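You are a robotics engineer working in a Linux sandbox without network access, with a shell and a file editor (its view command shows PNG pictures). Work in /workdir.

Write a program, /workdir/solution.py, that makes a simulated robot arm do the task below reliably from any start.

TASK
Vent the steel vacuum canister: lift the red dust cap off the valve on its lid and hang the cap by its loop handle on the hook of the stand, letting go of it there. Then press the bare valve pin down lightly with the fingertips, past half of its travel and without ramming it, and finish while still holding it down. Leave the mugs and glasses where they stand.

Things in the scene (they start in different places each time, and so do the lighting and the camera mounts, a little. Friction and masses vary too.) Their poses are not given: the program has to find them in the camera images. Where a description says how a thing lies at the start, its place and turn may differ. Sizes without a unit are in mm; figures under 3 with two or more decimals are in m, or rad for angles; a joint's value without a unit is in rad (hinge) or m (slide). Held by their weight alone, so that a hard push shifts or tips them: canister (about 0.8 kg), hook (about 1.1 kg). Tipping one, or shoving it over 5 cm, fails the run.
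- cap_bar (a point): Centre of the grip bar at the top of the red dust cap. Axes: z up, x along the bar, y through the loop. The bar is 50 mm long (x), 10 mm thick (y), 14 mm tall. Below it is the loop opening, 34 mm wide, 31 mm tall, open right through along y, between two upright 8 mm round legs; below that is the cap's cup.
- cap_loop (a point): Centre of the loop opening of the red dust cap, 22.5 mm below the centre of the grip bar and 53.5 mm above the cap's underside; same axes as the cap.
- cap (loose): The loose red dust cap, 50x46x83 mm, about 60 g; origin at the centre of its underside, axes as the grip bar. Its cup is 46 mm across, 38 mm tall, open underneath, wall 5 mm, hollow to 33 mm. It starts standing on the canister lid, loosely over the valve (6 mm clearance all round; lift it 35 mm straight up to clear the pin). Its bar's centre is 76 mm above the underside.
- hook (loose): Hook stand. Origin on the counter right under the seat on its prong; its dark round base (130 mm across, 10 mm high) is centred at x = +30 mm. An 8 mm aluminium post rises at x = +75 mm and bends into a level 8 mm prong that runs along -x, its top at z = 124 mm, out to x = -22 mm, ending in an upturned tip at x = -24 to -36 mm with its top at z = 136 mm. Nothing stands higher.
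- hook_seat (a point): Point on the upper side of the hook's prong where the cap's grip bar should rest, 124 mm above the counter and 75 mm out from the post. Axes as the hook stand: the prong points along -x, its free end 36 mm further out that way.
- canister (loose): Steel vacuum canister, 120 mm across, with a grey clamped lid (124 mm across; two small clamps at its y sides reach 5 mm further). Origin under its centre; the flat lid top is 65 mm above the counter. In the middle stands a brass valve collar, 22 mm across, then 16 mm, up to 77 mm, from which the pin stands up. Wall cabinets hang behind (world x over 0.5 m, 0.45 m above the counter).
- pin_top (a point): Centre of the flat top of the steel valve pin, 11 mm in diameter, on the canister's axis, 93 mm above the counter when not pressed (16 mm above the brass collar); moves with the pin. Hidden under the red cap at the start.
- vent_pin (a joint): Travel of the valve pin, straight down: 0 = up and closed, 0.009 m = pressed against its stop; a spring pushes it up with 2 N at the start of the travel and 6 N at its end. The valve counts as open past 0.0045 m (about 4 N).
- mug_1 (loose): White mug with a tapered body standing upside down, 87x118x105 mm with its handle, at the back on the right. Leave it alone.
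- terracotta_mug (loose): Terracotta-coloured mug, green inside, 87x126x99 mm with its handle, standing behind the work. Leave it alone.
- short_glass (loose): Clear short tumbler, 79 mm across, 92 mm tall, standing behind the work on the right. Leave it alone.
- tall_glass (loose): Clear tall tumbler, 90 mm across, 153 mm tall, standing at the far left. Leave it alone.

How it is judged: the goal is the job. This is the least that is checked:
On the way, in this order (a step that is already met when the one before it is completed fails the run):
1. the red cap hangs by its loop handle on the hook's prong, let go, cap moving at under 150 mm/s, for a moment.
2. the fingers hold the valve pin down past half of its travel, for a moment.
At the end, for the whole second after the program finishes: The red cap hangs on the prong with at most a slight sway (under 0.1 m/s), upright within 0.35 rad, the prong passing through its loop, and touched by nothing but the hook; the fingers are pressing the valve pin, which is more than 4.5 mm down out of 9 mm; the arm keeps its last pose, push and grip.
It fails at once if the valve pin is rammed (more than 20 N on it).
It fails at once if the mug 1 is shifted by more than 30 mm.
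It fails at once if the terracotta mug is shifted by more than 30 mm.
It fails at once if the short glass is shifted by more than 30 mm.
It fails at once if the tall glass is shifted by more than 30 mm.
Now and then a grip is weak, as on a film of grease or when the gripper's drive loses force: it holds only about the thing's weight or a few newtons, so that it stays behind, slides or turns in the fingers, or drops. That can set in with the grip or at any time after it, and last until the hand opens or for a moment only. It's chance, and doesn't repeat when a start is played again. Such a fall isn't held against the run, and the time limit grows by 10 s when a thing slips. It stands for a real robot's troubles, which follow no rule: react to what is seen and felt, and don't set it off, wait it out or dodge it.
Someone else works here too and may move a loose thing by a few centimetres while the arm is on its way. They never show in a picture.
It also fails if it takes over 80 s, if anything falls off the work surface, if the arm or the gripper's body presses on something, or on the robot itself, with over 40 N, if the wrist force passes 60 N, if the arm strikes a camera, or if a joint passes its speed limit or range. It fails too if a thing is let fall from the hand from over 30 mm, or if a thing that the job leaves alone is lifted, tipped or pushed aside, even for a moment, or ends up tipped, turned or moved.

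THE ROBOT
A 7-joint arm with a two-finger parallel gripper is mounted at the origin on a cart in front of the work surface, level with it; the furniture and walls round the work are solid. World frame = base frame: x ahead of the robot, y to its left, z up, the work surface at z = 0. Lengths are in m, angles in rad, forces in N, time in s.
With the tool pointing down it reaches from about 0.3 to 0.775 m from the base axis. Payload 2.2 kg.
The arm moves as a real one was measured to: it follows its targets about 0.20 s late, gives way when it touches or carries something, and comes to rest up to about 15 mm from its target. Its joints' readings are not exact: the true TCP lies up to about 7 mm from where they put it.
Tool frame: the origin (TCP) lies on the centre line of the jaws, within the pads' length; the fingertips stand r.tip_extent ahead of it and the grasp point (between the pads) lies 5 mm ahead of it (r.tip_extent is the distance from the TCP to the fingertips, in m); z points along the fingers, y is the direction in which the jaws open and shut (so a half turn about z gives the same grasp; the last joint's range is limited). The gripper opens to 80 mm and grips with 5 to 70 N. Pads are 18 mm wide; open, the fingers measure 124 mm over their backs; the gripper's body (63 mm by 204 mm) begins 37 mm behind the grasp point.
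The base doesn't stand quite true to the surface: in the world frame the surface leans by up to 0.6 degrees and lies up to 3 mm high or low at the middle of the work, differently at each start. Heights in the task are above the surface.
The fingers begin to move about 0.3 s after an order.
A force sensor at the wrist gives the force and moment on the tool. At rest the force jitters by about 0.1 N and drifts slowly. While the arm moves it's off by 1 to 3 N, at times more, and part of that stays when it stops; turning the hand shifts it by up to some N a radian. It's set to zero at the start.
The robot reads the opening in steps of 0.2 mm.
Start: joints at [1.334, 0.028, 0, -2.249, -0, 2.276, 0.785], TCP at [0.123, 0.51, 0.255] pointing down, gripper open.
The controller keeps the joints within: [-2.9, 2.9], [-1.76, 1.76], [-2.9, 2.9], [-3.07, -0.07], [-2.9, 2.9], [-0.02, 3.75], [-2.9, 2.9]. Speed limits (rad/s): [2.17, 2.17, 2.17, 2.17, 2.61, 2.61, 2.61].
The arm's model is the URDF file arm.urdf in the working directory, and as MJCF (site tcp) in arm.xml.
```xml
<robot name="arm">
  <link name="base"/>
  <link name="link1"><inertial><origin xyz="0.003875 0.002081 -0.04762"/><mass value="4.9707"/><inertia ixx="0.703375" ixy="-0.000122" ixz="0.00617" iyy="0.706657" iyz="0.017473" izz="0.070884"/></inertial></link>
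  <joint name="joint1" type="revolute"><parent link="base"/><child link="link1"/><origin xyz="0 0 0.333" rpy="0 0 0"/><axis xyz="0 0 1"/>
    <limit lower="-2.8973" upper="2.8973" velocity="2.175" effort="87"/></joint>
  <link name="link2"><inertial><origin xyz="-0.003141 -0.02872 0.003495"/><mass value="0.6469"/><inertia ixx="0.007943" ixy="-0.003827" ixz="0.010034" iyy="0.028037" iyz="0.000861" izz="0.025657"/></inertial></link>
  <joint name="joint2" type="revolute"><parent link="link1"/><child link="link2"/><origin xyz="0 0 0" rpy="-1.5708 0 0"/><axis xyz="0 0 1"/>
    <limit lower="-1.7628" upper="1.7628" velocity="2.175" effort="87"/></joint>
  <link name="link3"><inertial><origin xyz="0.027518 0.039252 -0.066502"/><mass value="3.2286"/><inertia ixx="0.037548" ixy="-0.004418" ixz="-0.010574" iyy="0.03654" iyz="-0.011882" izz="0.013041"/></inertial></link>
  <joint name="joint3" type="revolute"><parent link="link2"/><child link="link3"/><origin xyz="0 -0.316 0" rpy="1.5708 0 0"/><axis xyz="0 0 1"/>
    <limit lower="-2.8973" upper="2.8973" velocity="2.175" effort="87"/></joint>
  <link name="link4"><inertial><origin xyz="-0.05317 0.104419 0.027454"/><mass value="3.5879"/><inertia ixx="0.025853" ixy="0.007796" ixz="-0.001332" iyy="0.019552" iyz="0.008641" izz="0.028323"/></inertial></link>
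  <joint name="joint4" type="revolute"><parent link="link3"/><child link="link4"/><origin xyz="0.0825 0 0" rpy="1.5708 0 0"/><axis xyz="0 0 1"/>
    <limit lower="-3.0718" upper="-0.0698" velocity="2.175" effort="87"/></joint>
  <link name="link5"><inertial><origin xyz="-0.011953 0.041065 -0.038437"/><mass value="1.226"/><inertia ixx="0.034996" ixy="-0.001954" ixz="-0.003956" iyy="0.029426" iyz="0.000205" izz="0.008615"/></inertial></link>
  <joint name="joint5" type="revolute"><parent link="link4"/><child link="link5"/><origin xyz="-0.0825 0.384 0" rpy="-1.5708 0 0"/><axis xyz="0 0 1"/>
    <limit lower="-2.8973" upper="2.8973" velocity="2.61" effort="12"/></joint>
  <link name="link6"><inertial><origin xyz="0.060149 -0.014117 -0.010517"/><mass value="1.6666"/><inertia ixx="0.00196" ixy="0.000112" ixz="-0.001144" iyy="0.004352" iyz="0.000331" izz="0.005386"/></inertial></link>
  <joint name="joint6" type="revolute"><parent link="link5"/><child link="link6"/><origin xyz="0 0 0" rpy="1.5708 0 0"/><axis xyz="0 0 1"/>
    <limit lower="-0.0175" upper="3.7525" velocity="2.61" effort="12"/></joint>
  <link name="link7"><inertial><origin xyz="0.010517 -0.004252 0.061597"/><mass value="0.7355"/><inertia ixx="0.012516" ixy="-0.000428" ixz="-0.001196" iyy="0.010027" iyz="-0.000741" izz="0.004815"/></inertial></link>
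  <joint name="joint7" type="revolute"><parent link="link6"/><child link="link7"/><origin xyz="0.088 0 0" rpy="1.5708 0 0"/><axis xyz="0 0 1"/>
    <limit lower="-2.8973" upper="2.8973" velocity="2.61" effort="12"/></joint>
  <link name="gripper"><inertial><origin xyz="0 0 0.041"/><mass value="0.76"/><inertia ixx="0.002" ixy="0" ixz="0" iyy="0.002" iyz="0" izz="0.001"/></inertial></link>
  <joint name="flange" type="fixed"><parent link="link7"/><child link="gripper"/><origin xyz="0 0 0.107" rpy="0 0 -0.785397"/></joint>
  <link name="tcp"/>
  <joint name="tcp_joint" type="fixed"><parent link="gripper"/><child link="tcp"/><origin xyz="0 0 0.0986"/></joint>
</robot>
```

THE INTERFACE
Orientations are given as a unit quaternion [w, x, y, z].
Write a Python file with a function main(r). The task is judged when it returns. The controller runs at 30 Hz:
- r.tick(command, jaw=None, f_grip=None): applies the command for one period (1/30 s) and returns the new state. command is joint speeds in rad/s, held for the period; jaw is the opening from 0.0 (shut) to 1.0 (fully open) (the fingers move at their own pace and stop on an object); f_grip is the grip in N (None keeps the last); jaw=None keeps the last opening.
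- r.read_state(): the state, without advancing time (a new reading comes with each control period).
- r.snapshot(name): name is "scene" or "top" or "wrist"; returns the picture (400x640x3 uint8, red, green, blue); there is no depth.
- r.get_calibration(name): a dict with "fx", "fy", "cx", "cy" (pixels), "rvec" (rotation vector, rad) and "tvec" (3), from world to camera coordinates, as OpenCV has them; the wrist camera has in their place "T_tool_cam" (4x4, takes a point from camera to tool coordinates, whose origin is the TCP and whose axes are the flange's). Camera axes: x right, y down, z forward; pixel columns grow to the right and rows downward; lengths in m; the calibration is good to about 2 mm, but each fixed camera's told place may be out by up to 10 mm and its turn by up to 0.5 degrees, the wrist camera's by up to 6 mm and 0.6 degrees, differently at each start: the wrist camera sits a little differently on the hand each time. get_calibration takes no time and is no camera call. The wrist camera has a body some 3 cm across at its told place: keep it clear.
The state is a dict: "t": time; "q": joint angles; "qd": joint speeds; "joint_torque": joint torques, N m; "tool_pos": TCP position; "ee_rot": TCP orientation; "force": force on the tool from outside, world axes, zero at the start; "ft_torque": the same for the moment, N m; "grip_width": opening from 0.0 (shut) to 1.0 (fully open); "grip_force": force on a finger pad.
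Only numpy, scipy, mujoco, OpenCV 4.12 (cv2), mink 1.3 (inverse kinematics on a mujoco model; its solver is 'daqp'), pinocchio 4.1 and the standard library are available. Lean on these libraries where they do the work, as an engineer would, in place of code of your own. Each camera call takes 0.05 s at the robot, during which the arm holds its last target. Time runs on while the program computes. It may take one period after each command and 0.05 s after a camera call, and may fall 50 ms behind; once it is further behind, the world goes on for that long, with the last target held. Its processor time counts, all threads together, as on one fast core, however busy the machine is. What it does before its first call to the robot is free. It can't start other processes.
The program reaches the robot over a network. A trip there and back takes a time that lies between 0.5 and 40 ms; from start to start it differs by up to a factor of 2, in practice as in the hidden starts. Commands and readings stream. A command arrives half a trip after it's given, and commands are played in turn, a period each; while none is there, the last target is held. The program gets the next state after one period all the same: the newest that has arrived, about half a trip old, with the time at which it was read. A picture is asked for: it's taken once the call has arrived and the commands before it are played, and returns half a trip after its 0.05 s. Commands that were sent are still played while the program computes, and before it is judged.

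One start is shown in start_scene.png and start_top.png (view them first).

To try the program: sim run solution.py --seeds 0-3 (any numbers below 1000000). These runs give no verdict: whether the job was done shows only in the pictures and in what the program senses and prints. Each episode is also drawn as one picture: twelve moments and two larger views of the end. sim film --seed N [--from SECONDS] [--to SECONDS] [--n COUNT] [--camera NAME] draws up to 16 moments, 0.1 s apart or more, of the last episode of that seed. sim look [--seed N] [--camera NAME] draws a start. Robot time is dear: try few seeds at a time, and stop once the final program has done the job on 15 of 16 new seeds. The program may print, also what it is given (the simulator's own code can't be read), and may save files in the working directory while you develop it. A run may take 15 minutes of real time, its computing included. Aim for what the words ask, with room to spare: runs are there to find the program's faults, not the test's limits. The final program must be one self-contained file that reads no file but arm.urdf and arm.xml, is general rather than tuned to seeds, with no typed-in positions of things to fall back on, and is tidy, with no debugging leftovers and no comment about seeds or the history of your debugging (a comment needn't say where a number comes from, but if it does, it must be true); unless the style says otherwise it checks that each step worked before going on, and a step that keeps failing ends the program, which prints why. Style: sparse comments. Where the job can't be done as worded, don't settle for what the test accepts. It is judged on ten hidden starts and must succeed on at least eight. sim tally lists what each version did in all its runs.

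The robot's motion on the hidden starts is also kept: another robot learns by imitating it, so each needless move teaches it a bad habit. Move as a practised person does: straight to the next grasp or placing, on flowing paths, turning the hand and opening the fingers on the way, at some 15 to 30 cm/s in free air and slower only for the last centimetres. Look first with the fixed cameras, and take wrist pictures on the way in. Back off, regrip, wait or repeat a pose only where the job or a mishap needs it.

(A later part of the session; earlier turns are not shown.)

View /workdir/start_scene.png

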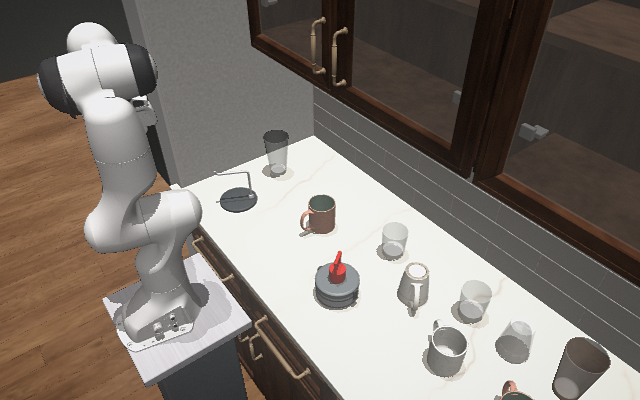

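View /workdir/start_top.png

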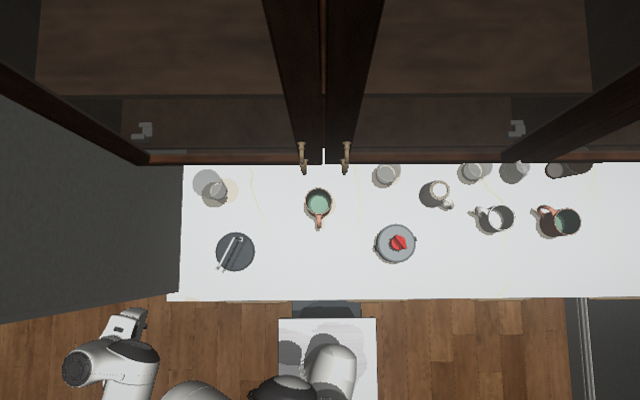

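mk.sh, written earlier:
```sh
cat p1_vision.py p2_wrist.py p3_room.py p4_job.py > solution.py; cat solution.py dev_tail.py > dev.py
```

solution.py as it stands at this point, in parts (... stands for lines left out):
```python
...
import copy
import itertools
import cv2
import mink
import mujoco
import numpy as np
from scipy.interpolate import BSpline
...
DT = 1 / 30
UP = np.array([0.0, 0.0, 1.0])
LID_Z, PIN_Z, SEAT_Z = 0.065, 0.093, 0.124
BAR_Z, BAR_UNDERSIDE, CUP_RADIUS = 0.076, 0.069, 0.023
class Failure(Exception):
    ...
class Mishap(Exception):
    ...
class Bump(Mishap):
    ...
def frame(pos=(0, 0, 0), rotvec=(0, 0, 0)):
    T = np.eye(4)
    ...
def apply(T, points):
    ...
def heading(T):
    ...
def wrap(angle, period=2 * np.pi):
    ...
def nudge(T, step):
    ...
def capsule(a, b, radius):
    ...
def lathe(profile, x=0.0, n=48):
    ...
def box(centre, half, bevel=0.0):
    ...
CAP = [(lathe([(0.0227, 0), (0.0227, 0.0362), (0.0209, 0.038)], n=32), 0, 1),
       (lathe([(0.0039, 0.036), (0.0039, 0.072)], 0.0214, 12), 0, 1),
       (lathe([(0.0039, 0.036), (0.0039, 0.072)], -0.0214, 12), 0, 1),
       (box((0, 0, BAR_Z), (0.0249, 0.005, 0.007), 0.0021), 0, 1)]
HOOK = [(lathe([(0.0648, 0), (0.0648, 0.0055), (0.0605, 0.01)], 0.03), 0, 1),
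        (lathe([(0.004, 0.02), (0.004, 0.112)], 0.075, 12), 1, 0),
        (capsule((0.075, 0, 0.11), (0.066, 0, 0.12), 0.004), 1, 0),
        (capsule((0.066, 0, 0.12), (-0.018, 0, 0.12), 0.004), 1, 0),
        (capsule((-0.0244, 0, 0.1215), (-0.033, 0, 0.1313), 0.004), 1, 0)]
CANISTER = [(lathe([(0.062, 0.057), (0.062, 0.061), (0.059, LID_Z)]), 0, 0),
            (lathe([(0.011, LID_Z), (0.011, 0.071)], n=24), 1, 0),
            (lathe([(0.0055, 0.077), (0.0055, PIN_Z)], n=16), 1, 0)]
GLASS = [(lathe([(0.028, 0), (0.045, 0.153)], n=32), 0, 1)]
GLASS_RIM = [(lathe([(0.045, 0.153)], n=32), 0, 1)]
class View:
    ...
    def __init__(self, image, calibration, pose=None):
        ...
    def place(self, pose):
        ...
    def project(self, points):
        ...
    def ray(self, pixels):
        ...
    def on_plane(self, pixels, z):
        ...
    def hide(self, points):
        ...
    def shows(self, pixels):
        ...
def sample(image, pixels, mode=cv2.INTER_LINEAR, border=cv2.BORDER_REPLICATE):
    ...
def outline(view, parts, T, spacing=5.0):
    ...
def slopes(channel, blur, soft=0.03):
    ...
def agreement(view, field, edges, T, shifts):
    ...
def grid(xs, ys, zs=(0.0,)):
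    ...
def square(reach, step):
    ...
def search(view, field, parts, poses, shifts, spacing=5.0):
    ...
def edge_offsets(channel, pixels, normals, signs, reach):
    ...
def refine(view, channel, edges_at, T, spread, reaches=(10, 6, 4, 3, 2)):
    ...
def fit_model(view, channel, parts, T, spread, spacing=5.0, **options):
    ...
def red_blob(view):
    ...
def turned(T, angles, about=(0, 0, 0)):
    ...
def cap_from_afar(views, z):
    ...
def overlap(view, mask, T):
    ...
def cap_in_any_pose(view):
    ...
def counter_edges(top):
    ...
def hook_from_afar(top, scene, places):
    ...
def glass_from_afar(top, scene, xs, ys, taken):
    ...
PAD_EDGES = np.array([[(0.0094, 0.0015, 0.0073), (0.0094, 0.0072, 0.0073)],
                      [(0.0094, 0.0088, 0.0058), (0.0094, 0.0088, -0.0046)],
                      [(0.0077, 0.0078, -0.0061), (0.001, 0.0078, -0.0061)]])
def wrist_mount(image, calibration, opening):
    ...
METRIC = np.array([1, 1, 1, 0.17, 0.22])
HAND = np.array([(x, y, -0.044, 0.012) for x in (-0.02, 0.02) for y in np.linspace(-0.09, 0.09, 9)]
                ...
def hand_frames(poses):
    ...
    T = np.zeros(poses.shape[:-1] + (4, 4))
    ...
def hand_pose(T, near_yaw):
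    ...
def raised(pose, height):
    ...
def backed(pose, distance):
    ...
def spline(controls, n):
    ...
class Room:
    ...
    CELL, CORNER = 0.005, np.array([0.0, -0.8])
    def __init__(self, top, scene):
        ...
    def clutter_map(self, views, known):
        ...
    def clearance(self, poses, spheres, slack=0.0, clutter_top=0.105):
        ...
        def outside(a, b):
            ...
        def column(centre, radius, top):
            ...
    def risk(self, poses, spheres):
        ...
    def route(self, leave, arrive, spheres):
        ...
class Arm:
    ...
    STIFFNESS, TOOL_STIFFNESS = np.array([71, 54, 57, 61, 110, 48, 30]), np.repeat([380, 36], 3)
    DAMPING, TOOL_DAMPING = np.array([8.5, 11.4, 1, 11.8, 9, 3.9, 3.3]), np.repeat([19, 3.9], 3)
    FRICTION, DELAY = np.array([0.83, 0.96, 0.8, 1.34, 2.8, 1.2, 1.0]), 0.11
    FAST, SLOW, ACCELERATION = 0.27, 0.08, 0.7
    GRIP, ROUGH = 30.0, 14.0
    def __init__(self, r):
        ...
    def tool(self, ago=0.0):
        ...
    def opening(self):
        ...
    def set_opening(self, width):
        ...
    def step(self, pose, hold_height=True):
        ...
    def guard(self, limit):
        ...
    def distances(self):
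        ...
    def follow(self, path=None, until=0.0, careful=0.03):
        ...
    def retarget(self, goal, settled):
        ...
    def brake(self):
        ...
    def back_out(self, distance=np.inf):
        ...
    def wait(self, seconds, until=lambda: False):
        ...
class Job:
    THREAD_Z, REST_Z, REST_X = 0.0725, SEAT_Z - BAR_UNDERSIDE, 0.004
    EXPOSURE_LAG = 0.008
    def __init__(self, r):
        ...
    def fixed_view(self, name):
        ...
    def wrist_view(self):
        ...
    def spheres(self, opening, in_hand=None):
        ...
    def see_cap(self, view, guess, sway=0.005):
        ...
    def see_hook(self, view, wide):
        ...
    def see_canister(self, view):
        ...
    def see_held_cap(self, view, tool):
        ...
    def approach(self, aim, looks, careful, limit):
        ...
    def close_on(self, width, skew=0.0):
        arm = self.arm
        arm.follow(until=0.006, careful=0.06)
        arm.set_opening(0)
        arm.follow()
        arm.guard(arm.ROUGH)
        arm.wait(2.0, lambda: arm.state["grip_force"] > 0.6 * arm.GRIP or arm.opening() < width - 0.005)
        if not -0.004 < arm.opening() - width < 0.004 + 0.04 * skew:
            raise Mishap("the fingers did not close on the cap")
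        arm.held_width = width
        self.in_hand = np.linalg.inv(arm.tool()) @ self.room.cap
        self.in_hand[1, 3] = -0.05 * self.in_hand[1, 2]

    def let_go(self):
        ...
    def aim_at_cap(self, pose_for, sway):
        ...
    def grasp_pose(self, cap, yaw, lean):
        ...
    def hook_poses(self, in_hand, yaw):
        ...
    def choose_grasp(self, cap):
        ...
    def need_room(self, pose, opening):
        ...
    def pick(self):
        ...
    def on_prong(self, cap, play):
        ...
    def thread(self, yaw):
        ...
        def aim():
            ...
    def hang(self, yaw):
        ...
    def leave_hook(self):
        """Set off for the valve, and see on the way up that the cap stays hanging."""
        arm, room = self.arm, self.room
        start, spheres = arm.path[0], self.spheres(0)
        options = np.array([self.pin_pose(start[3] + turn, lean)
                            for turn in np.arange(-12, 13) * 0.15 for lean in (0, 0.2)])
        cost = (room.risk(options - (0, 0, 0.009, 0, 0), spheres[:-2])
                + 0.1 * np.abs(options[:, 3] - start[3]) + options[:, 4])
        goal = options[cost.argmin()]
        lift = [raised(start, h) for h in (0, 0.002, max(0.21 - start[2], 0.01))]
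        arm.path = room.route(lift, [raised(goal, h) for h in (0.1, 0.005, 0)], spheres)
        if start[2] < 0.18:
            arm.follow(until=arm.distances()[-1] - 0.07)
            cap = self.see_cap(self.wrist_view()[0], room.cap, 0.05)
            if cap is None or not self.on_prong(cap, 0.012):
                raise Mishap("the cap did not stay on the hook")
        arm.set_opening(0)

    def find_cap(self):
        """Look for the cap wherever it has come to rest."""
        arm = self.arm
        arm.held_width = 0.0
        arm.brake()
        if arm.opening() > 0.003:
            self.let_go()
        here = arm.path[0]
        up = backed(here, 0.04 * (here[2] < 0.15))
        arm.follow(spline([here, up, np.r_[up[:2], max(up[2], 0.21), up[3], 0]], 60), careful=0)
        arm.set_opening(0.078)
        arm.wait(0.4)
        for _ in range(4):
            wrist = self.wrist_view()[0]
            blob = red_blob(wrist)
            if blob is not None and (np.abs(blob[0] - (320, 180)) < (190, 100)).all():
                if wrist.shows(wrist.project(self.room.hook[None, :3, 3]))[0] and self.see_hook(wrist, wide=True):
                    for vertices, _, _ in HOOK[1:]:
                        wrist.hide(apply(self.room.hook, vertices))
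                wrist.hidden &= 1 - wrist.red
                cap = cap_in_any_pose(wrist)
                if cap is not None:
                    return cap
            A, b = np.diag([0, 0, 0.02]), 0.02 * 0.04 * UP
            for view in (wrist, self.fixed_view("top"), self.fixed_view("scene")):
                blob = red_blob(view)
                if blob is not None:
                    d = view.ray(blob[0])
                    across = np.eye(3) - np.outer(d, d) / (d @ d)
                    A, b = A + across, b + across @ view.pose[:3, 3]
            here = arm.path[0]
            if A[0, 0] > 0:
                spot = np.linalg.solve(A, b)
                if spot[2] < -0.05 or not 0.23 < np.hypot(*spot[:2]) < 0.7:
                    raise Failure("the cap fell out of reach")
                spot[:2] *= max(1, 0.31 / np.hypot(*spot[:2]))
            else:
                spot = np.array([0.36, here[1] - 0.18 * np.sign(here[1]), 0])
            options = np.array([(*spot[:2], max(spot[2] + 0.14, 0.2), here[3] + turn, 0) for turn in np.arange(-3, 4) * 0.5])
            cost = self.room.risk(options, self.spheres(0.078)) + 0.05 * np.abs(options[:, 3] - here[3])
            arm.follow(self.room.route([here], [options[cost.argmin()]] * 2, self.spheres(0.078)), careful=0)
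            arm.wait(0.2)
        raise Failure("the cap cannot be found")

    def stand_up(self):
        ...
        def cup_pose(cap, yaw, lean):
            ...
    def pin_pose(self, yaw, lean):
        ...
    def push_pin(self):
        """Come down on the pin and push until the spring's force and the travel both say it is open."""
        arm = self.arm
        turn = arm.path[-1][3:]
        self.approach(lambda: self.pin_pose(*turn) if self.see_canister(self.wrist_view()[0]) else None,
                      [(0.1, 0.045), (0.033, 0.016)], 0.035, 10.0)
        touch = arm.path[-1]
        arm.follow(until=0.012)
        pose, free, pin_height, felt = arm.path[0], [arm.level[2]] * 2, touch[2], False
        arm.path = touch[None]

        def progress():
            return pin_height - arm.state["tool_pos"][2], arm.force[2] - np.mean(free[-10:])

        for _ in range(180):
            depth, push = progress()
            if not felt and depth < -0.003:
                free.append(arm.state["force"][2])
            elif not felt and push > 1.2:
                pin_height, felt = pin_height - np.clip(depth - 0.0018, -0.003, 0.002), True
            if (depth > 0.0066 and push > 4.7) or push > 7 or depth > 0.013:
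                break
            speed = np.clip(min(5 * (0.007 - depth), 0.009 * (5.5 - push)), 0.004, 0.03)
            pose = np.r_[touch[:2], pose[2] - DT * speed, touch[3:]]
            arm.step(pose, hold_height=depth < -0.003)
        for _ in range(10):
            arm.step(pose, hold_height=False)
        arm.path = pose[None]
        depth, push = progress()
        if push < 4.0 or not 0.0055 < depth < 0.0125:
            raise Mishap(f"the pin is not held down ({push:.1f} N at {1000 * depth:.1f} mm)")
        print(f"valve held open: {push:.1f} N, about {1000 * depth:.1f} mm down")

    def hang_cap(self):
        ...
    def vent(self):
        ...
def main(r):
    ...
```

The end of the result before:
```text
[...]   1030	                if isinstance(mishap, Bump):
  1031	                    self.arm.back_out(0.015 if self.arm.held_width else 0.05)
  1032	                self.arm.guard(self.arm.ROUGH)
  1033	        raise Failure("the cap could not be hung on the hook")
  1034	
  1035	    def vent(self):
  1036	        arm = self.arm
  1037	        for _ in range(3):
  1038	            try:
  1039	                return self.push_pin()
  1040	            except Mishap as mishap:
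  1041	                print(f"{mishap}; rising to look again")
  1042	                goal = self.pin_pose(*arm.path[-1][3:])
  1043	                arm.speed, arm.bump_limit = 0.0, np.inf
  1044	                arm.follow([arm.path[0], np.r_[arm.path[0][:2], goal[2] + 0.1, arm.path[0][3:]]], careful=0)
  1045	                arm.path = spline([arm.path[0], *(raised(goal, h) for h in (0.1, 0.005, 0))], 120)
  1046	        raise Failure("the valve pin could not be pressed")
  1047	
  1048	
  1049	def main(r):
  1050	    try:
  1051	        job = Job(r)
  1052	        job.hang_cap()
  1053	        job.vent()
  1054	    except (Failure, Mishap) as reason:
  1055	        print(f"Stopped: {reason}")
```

```bash
cd /workdir && python - <<'E'
s=open('p4_job.py').read()
def rep(a,b):
    global s
    assert s.count(a)==1,a
    s=s.replace(a,b)
rep("self.in_hand[1, 3] = -0.05 * self.in_hand[1, 2]\n","self.in_hand[1, 3] = -0.05 * self.in_hand[1, 2]  # the jaws have centred it\n")
rep("""        cost = (room.risk(options - (0, 0, 0.009, 0, 0), spheres[:-2])
                + 0.1 * np.abs(options[:, 3] - start[3]) + options[:, 4])
""","""        without_fingers = spheres[:-2]
        cost = (room.risk(raised(options, -0.009), without_fingers)
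                + 0.1 * np.abs(options[:, 3] - start[3]) + options[:, 4])
""")
rep("""            else:
                spot = np.array([0.36, here[1] - 0.18 * np.sign(here[1]), 0])
            options = np.array([(*spot[:2], max(spot[2] + 0.14, 0.2), here[3] + turn, 0) for turn in np.arange(-3, 4) * 0.5])
""","""            else:  # the hand may be hiding it: move aside
                spot = np.array([max(here[0], 0.36), here[1] - 0.18 * np.sign(here[1]), 0])
            height = max(spot[2] + 0.14, 0.2)
            options = np.array([(*spot[:2], height, here[3] + turn, 0) for turn in np.arange(-3, 4) * 0.5])
""")
rep("        arm.path = touch[None]\n","        arm.path, arm.speed = touch[None], 0.0\n")
open('p4_job.py','w').write(s)
E
sh mk.sh 3.6 4.6; awk 'length>120' solution.py; python -m pyflakes solution.py 2>&1 | head; sed -n 780,800p solution.py; grep -n '#' solution.py; sim run devh.py --seeds 40
```

```text
        across = abs(in_hand[1, 1]) > 0.7
        overhang = across * max(self.r.tip_extent + 0.001 - apply(in_hand, BAR_UNDERSIDE * UP)[2], 0)
        level = self.THREAD_Z + overhang / 2
        stations = [(-0.09, 0.175), (-0.087, 0.08), (-0.068, level), (-0.015, level),
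                    (self.REST_X, level), (self.REST_X, self.REST_Z + overhang)]
        return [base + np.r_[hook[:3, :3] @ ((x, 0, z + BAR_UNDERSIDE) - bar[:3]), 0, 0] for x, z in stations]

    def choose_grasp(self, cap):
        """The grasp, and the hand's yaw at the hook, with most room and least turning."""
        room, start, best = self.room, self.arm.path[0], (np.inf,)
        toward_wall = np.array([0, 0.02, 0, 0, 0])
        for quarter, lean in itertools.product(range(-3, 5), (0.0, 0.15, 0.3)):
            yaw = heading(cap) + quarter * np.pi / 2
            slant = hand_frames((0, 0, 0, yaw, 0))[:3, :2].T @ cap[:3, 2]
            grasp, on_ends = self.grasp_pose(cap, yaw, lean - 0.7 * slant[0])
            in_hand = np.linalg.inv(hand_frames(grasp)) @ cap
            here = room.risk([grasp, grasp + toward_wall], self.spheres(0.078 if on_ends else 0.045)).mean()
            for turn in ((0,) if on_ends else (np.pi / 2, -np.pi / 2)):
                yaw = heading(room.hook) + turn
                poses = np.array(self.hook_poses(in_hand, yaw)[1:])
                there = room.risk([poses, poses + toward_wall], self.spheres(0.06 if on_ends else 0.018))
31:# ---------------------------------------------------------------- geometry
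74:# Convex parts: (vertices, layer, sign). A part hides the outlines of parts on its own
75:# or a lower layer. sign is 1 if it is darker than its surroundings, 0 if unknown.
92:# ---------------------------------------------------------------- vision
353:# Edges of a pad as the wrist camera sees them (tool frame, y from the pad's face).
380:# ---------------------------------------------------------------- planning
381:# A hand pose is (x, y, z, yaw, lean): the TCP, the heading of the camera's side of the hand,
382:# and the tilt about the jaws' axis, positive when it raises the camera's side.
498:# ---------------------------------------------------------------- arm
502:    # Impedance model fitted to the arm's free motion; only the ratios matter.
551:        # Feedback on the gap to the delayed plan; being early or late along the path is no error.
643:# ---------------------------------------------------------------- the job
752:        self.in_hand[1, 3] = -0.05 * self.in_hand[1, 2]  # the jaws have centred it
856:        if -0.045 < x < 0.075 and abs(y) < 0.025 and z > 0.11:  # caught on the prong, off its seat
928:            else:  # the hand may be hiding it: move aside
seed 40: ran (20.52 s, 0.58 s of it while the program computed)
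  peaks (forces smoothed over 0.04 s; joint_speed as a share of its limit): {'wrist_N': 5.41, 'joint_speed': 0.49}
  printed:
    forced drop at 9.3 (+4.1)
    the cap is not where the fingers should hold it; backing out
    the cap slipped out of the fingers; looking again
    valve held open: 5.1 N, about 7.4 mm down
    tag 0.501_-0.007
seed 40 drawn, picture: /workdir/pics/film_54_40.png
1 run
```

View /workdir/pics/film_54_40.png

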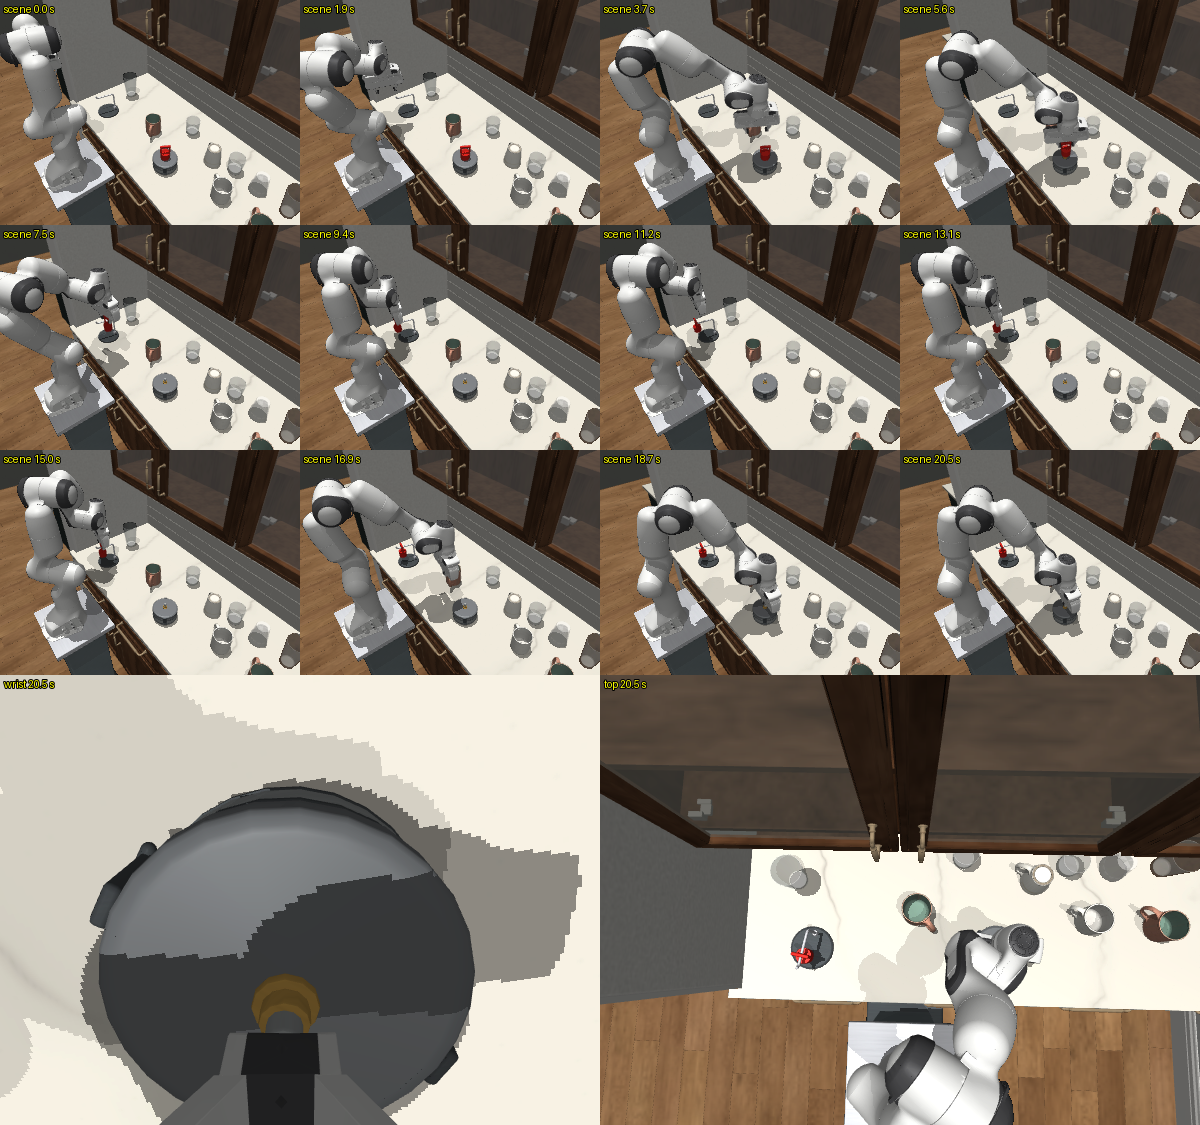

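```bash
cd /workdir && md5sum solution.py && sim run solution.py --seeds 100-103
```

```text
f5bbecc26d2c3805f97b933240e9ba2b  solution.py
seed 100: ran (14.58 s, 0.34 s of it while the program computed)
  peaks (forces smoothed over 0.04 s; joint_speed as a share of its limit): {'wrist_N': 6.11, 'joint_speed': 0.39}
  printed:
    valve held open: 5.3 N, about 7.9 mm down
seed 101: ran (16.81 s, 0.38 s of it while the program computed)
  peaks (forces smoothed over 0.04 s; joint_speed as a share of its limit): {'wrist_N': 5.15, 'joint_speed': 0.51}
  printed:
    valve held open: 5.0 N, about 7.5 mm down
seed 102: ran (13.82 s, 0.28 s of it while the program computed)
  peaks (forces smoothed over 0.04 s; joint_speed as a share of its limit): {'wrist_N': 5.59, 'joint_speed': 0.35}; upsets: ['hook was moved 26 mm at 6.0 s']
  printed:
    valve held open: 5.0 N, about 7.7 mm down
seed 103: ran (16.03 s, 0.28 s of it while the program computed)
  peaks (forces smoothed over 0.04 s; joint_speed as a share of its limit): {'wrist_N': 5.75, 'joint_speed': 0.49}; upsets: ['hook was moved 18 mm at 7.8 s']
  printed:
    valve held open: 5.1 N, about 7.6 mm down
seed 100 drawn, picture: /workdir/pics/film_58_100.png
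seed 101 drawn, picture: /workdir/pics/film_58_101.png
seed 102 drawn, picture: /workdir/pics/film_58_102.png
seed 103 drawn, picture: /workdir/pics/film_58_103.png
4 run
```

View /workdir/pics/film_58_100.png

View /workdir/pics/film_58_101.png

View /workdir/pics/film_58_102.png

View /workdir/pics/film_58_103.png

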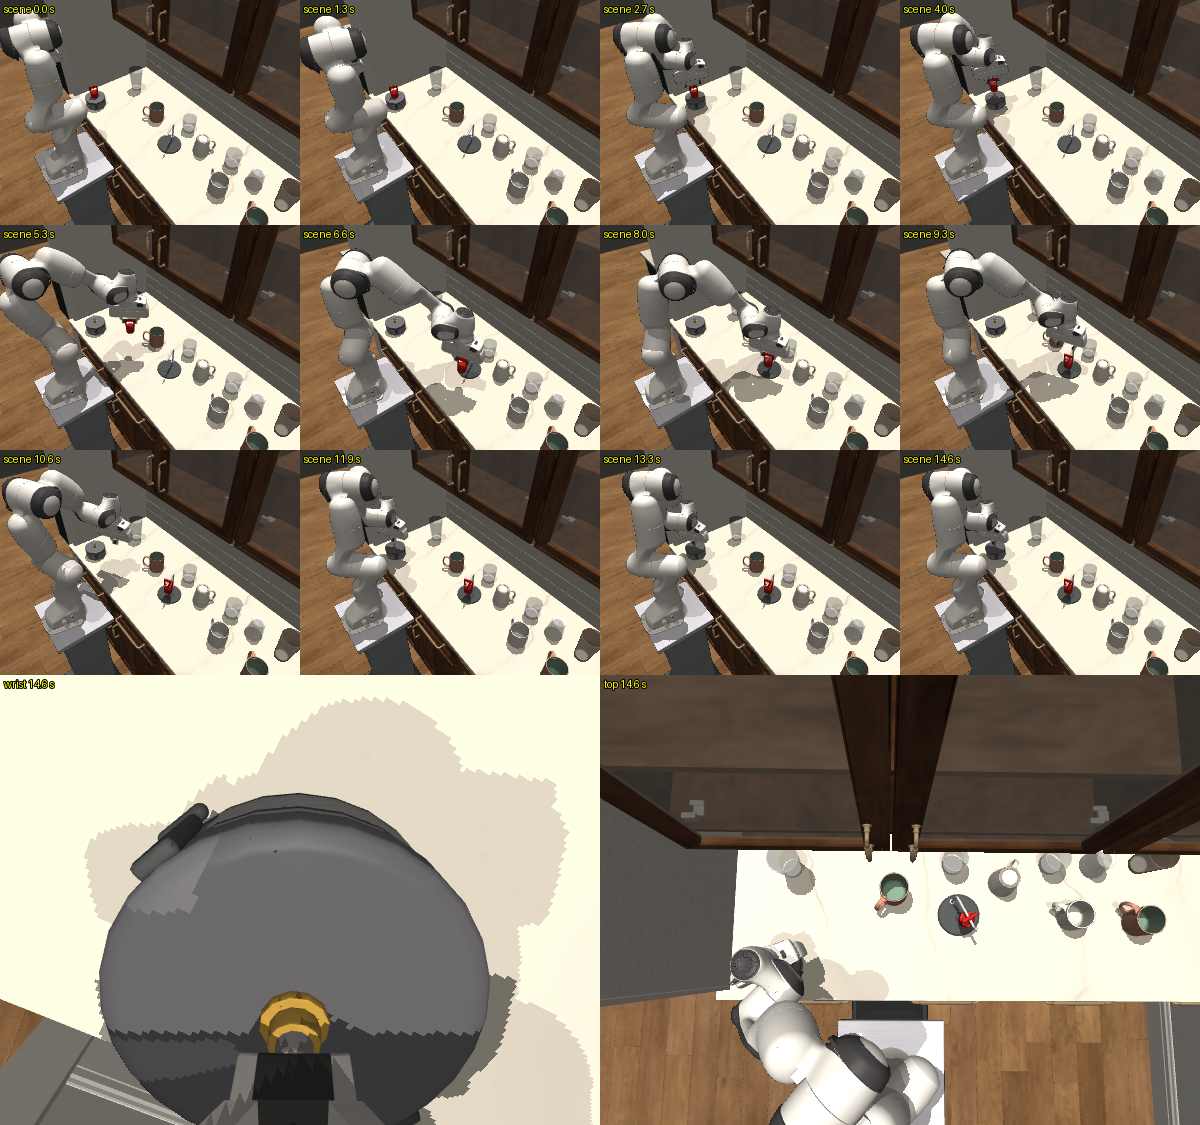

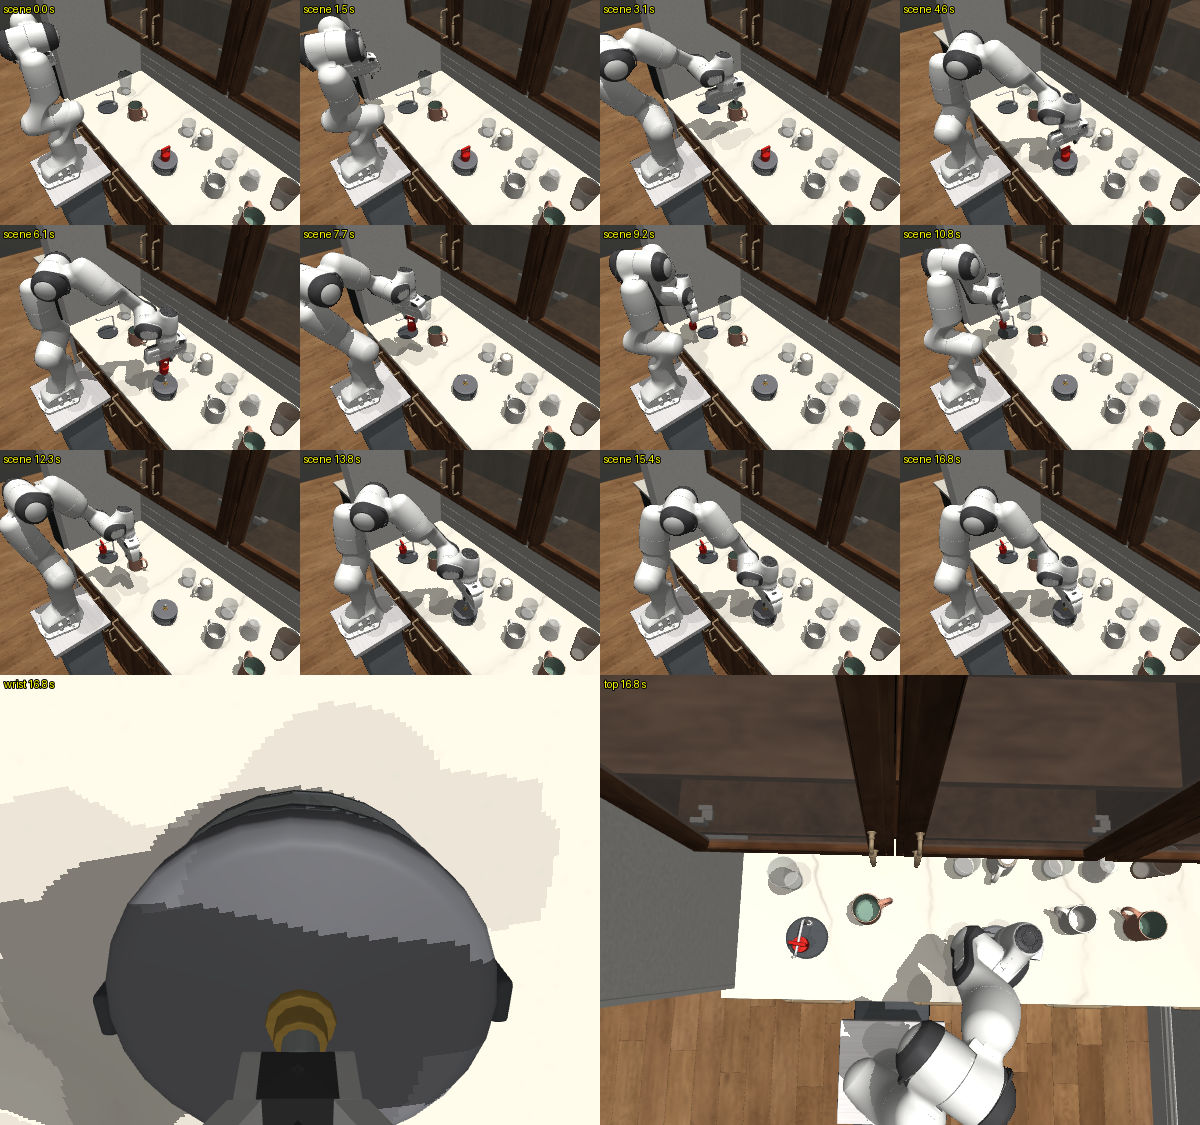

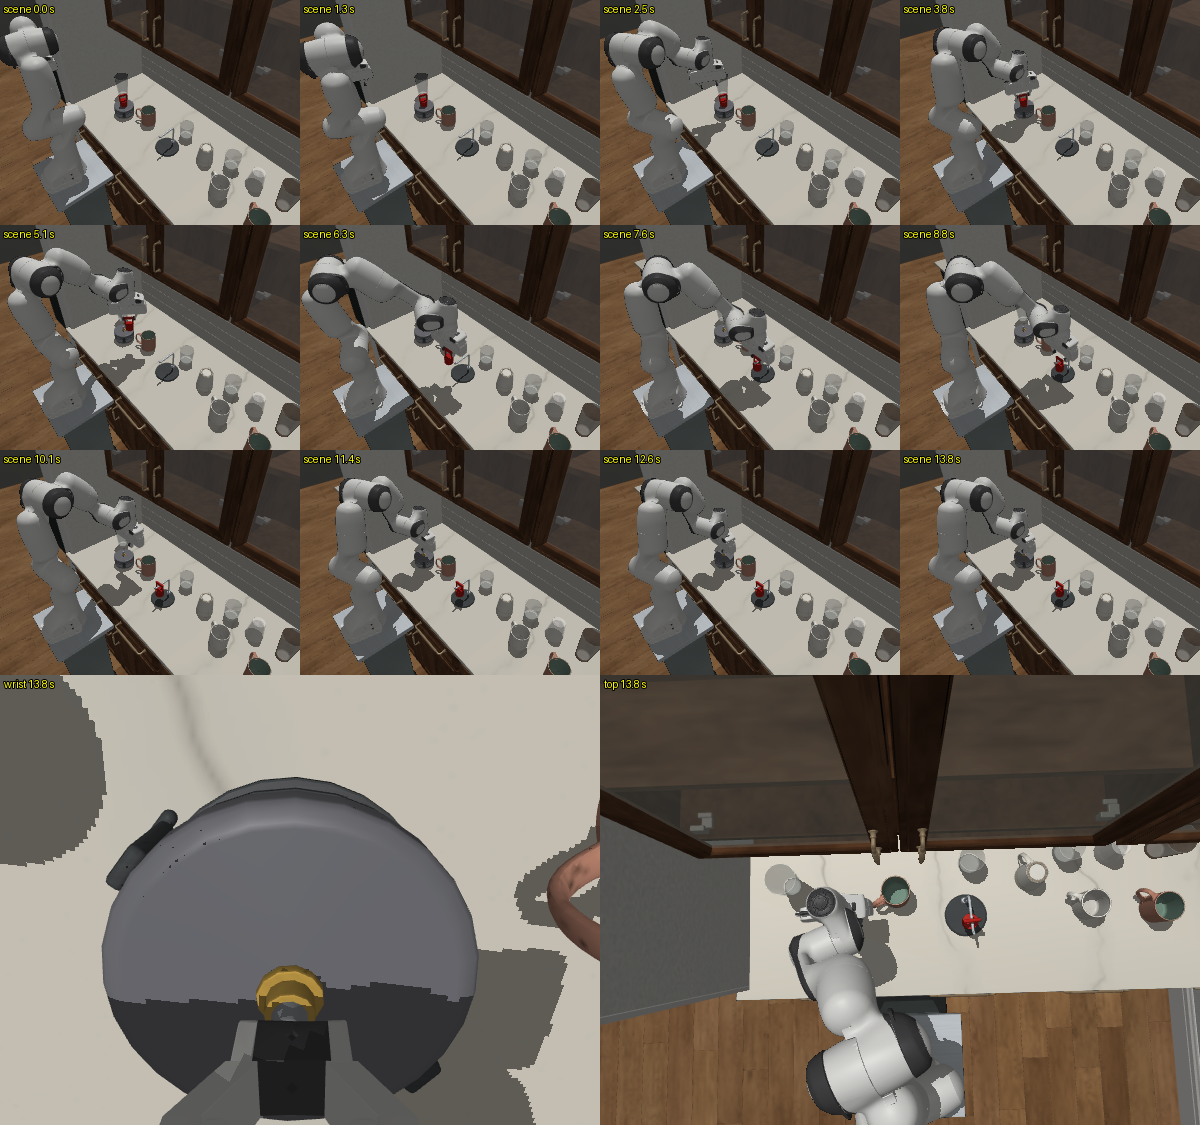

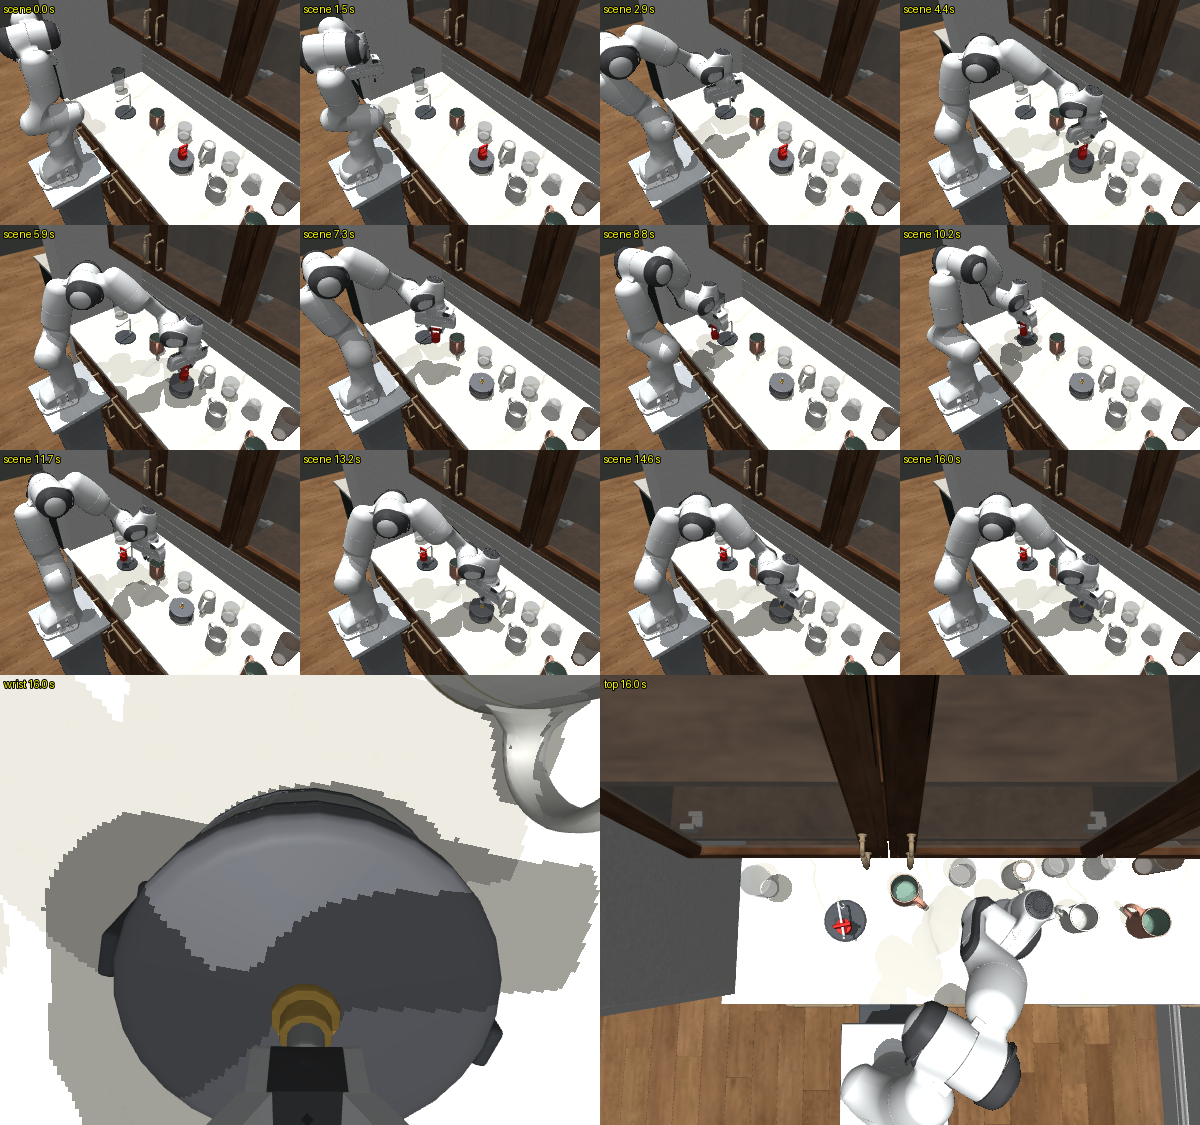

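```bash
cd /workdir && sim run solution.py --seeds 104-109
```

```text
seed 104: ran (13.23 s, 0.3 s of it while the program computed)
  peaks (forces smoothed over 0.04 s; joint_speed as a share of its limit): {'wrist_N': 5.6, 'joint_speed': 0.39}
  printed:
    valve held open: 5.1 N, about 7.8 mm down
seed 105: ran (14.99 s, 0.29 s of it while the program computed)
  peaks (forces smoothed over 0.04 s; joint_speed as a share of its limit): {'wrist_N': 5.81, 'joint_speed': 0.35}; upsets: ['hook was moved 29 mm at 6.7 s']
  printed:
    valve held open: 5.4 N, about 7.7 mm down
seed 106: ran (14.77 s, 0.37 s of it while the program computed)
  peaks (forces smoothed over 0.04 s; joint_speed as a share of its limit): {'wrist_N': 5.12, 'joint_speed': 0.35}
  printed:
    valve held open: 4.9 N, about 7.8 mm down
seed 107: ran (15.11 s, 0.31 s of it while the program computed)
  peaks (forces smoothed over 0.04 s; joint_speed as a share of its limit): {'wrist_N': 4.92, 'joint_speed': 0.38}
  printed:
    valve held open: 4.9 N, about 7.4 mm down
seed 108: ran (15.12 s, 0.25 s of it while the program computed)
  peaks (forces smoothed over 0.04 s; joint_speed as a share of its limit): {'wrist_N': 5.44, 'joint_speed': 0.38}; upsets: ['hook was moved 27 mm at 6.4 s']
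  printed:
    valve held open: 5.0 N, about 7.6 mm down
seed 109: ran (15.6 s, 0.27 s of it while the program computed)
  peaks (forces smoothed over 0.04 s; joint_speed as a share of its limit): {'wrist_N': 5.52, 'joint_speed': 0.5}
  printed:
    valve held open: 4.9 N, about 7.6 mm down
seed 104 drawn, picture: /workdir/pics/film_64_104.png
seed 105 drawn, picture: /workdir/pics/film_64_105.png
seed 106 drawn, picture: /workdir/pics/film_64_106.png
seed 107 drawn, picture: /workdir/pics/film_64_107.png
seed 108 drawn, picture: /workdir/pics/film_64_108.png
seed 109 drawn, picture: /workdir/pics/film_64_109.png
6 run
```

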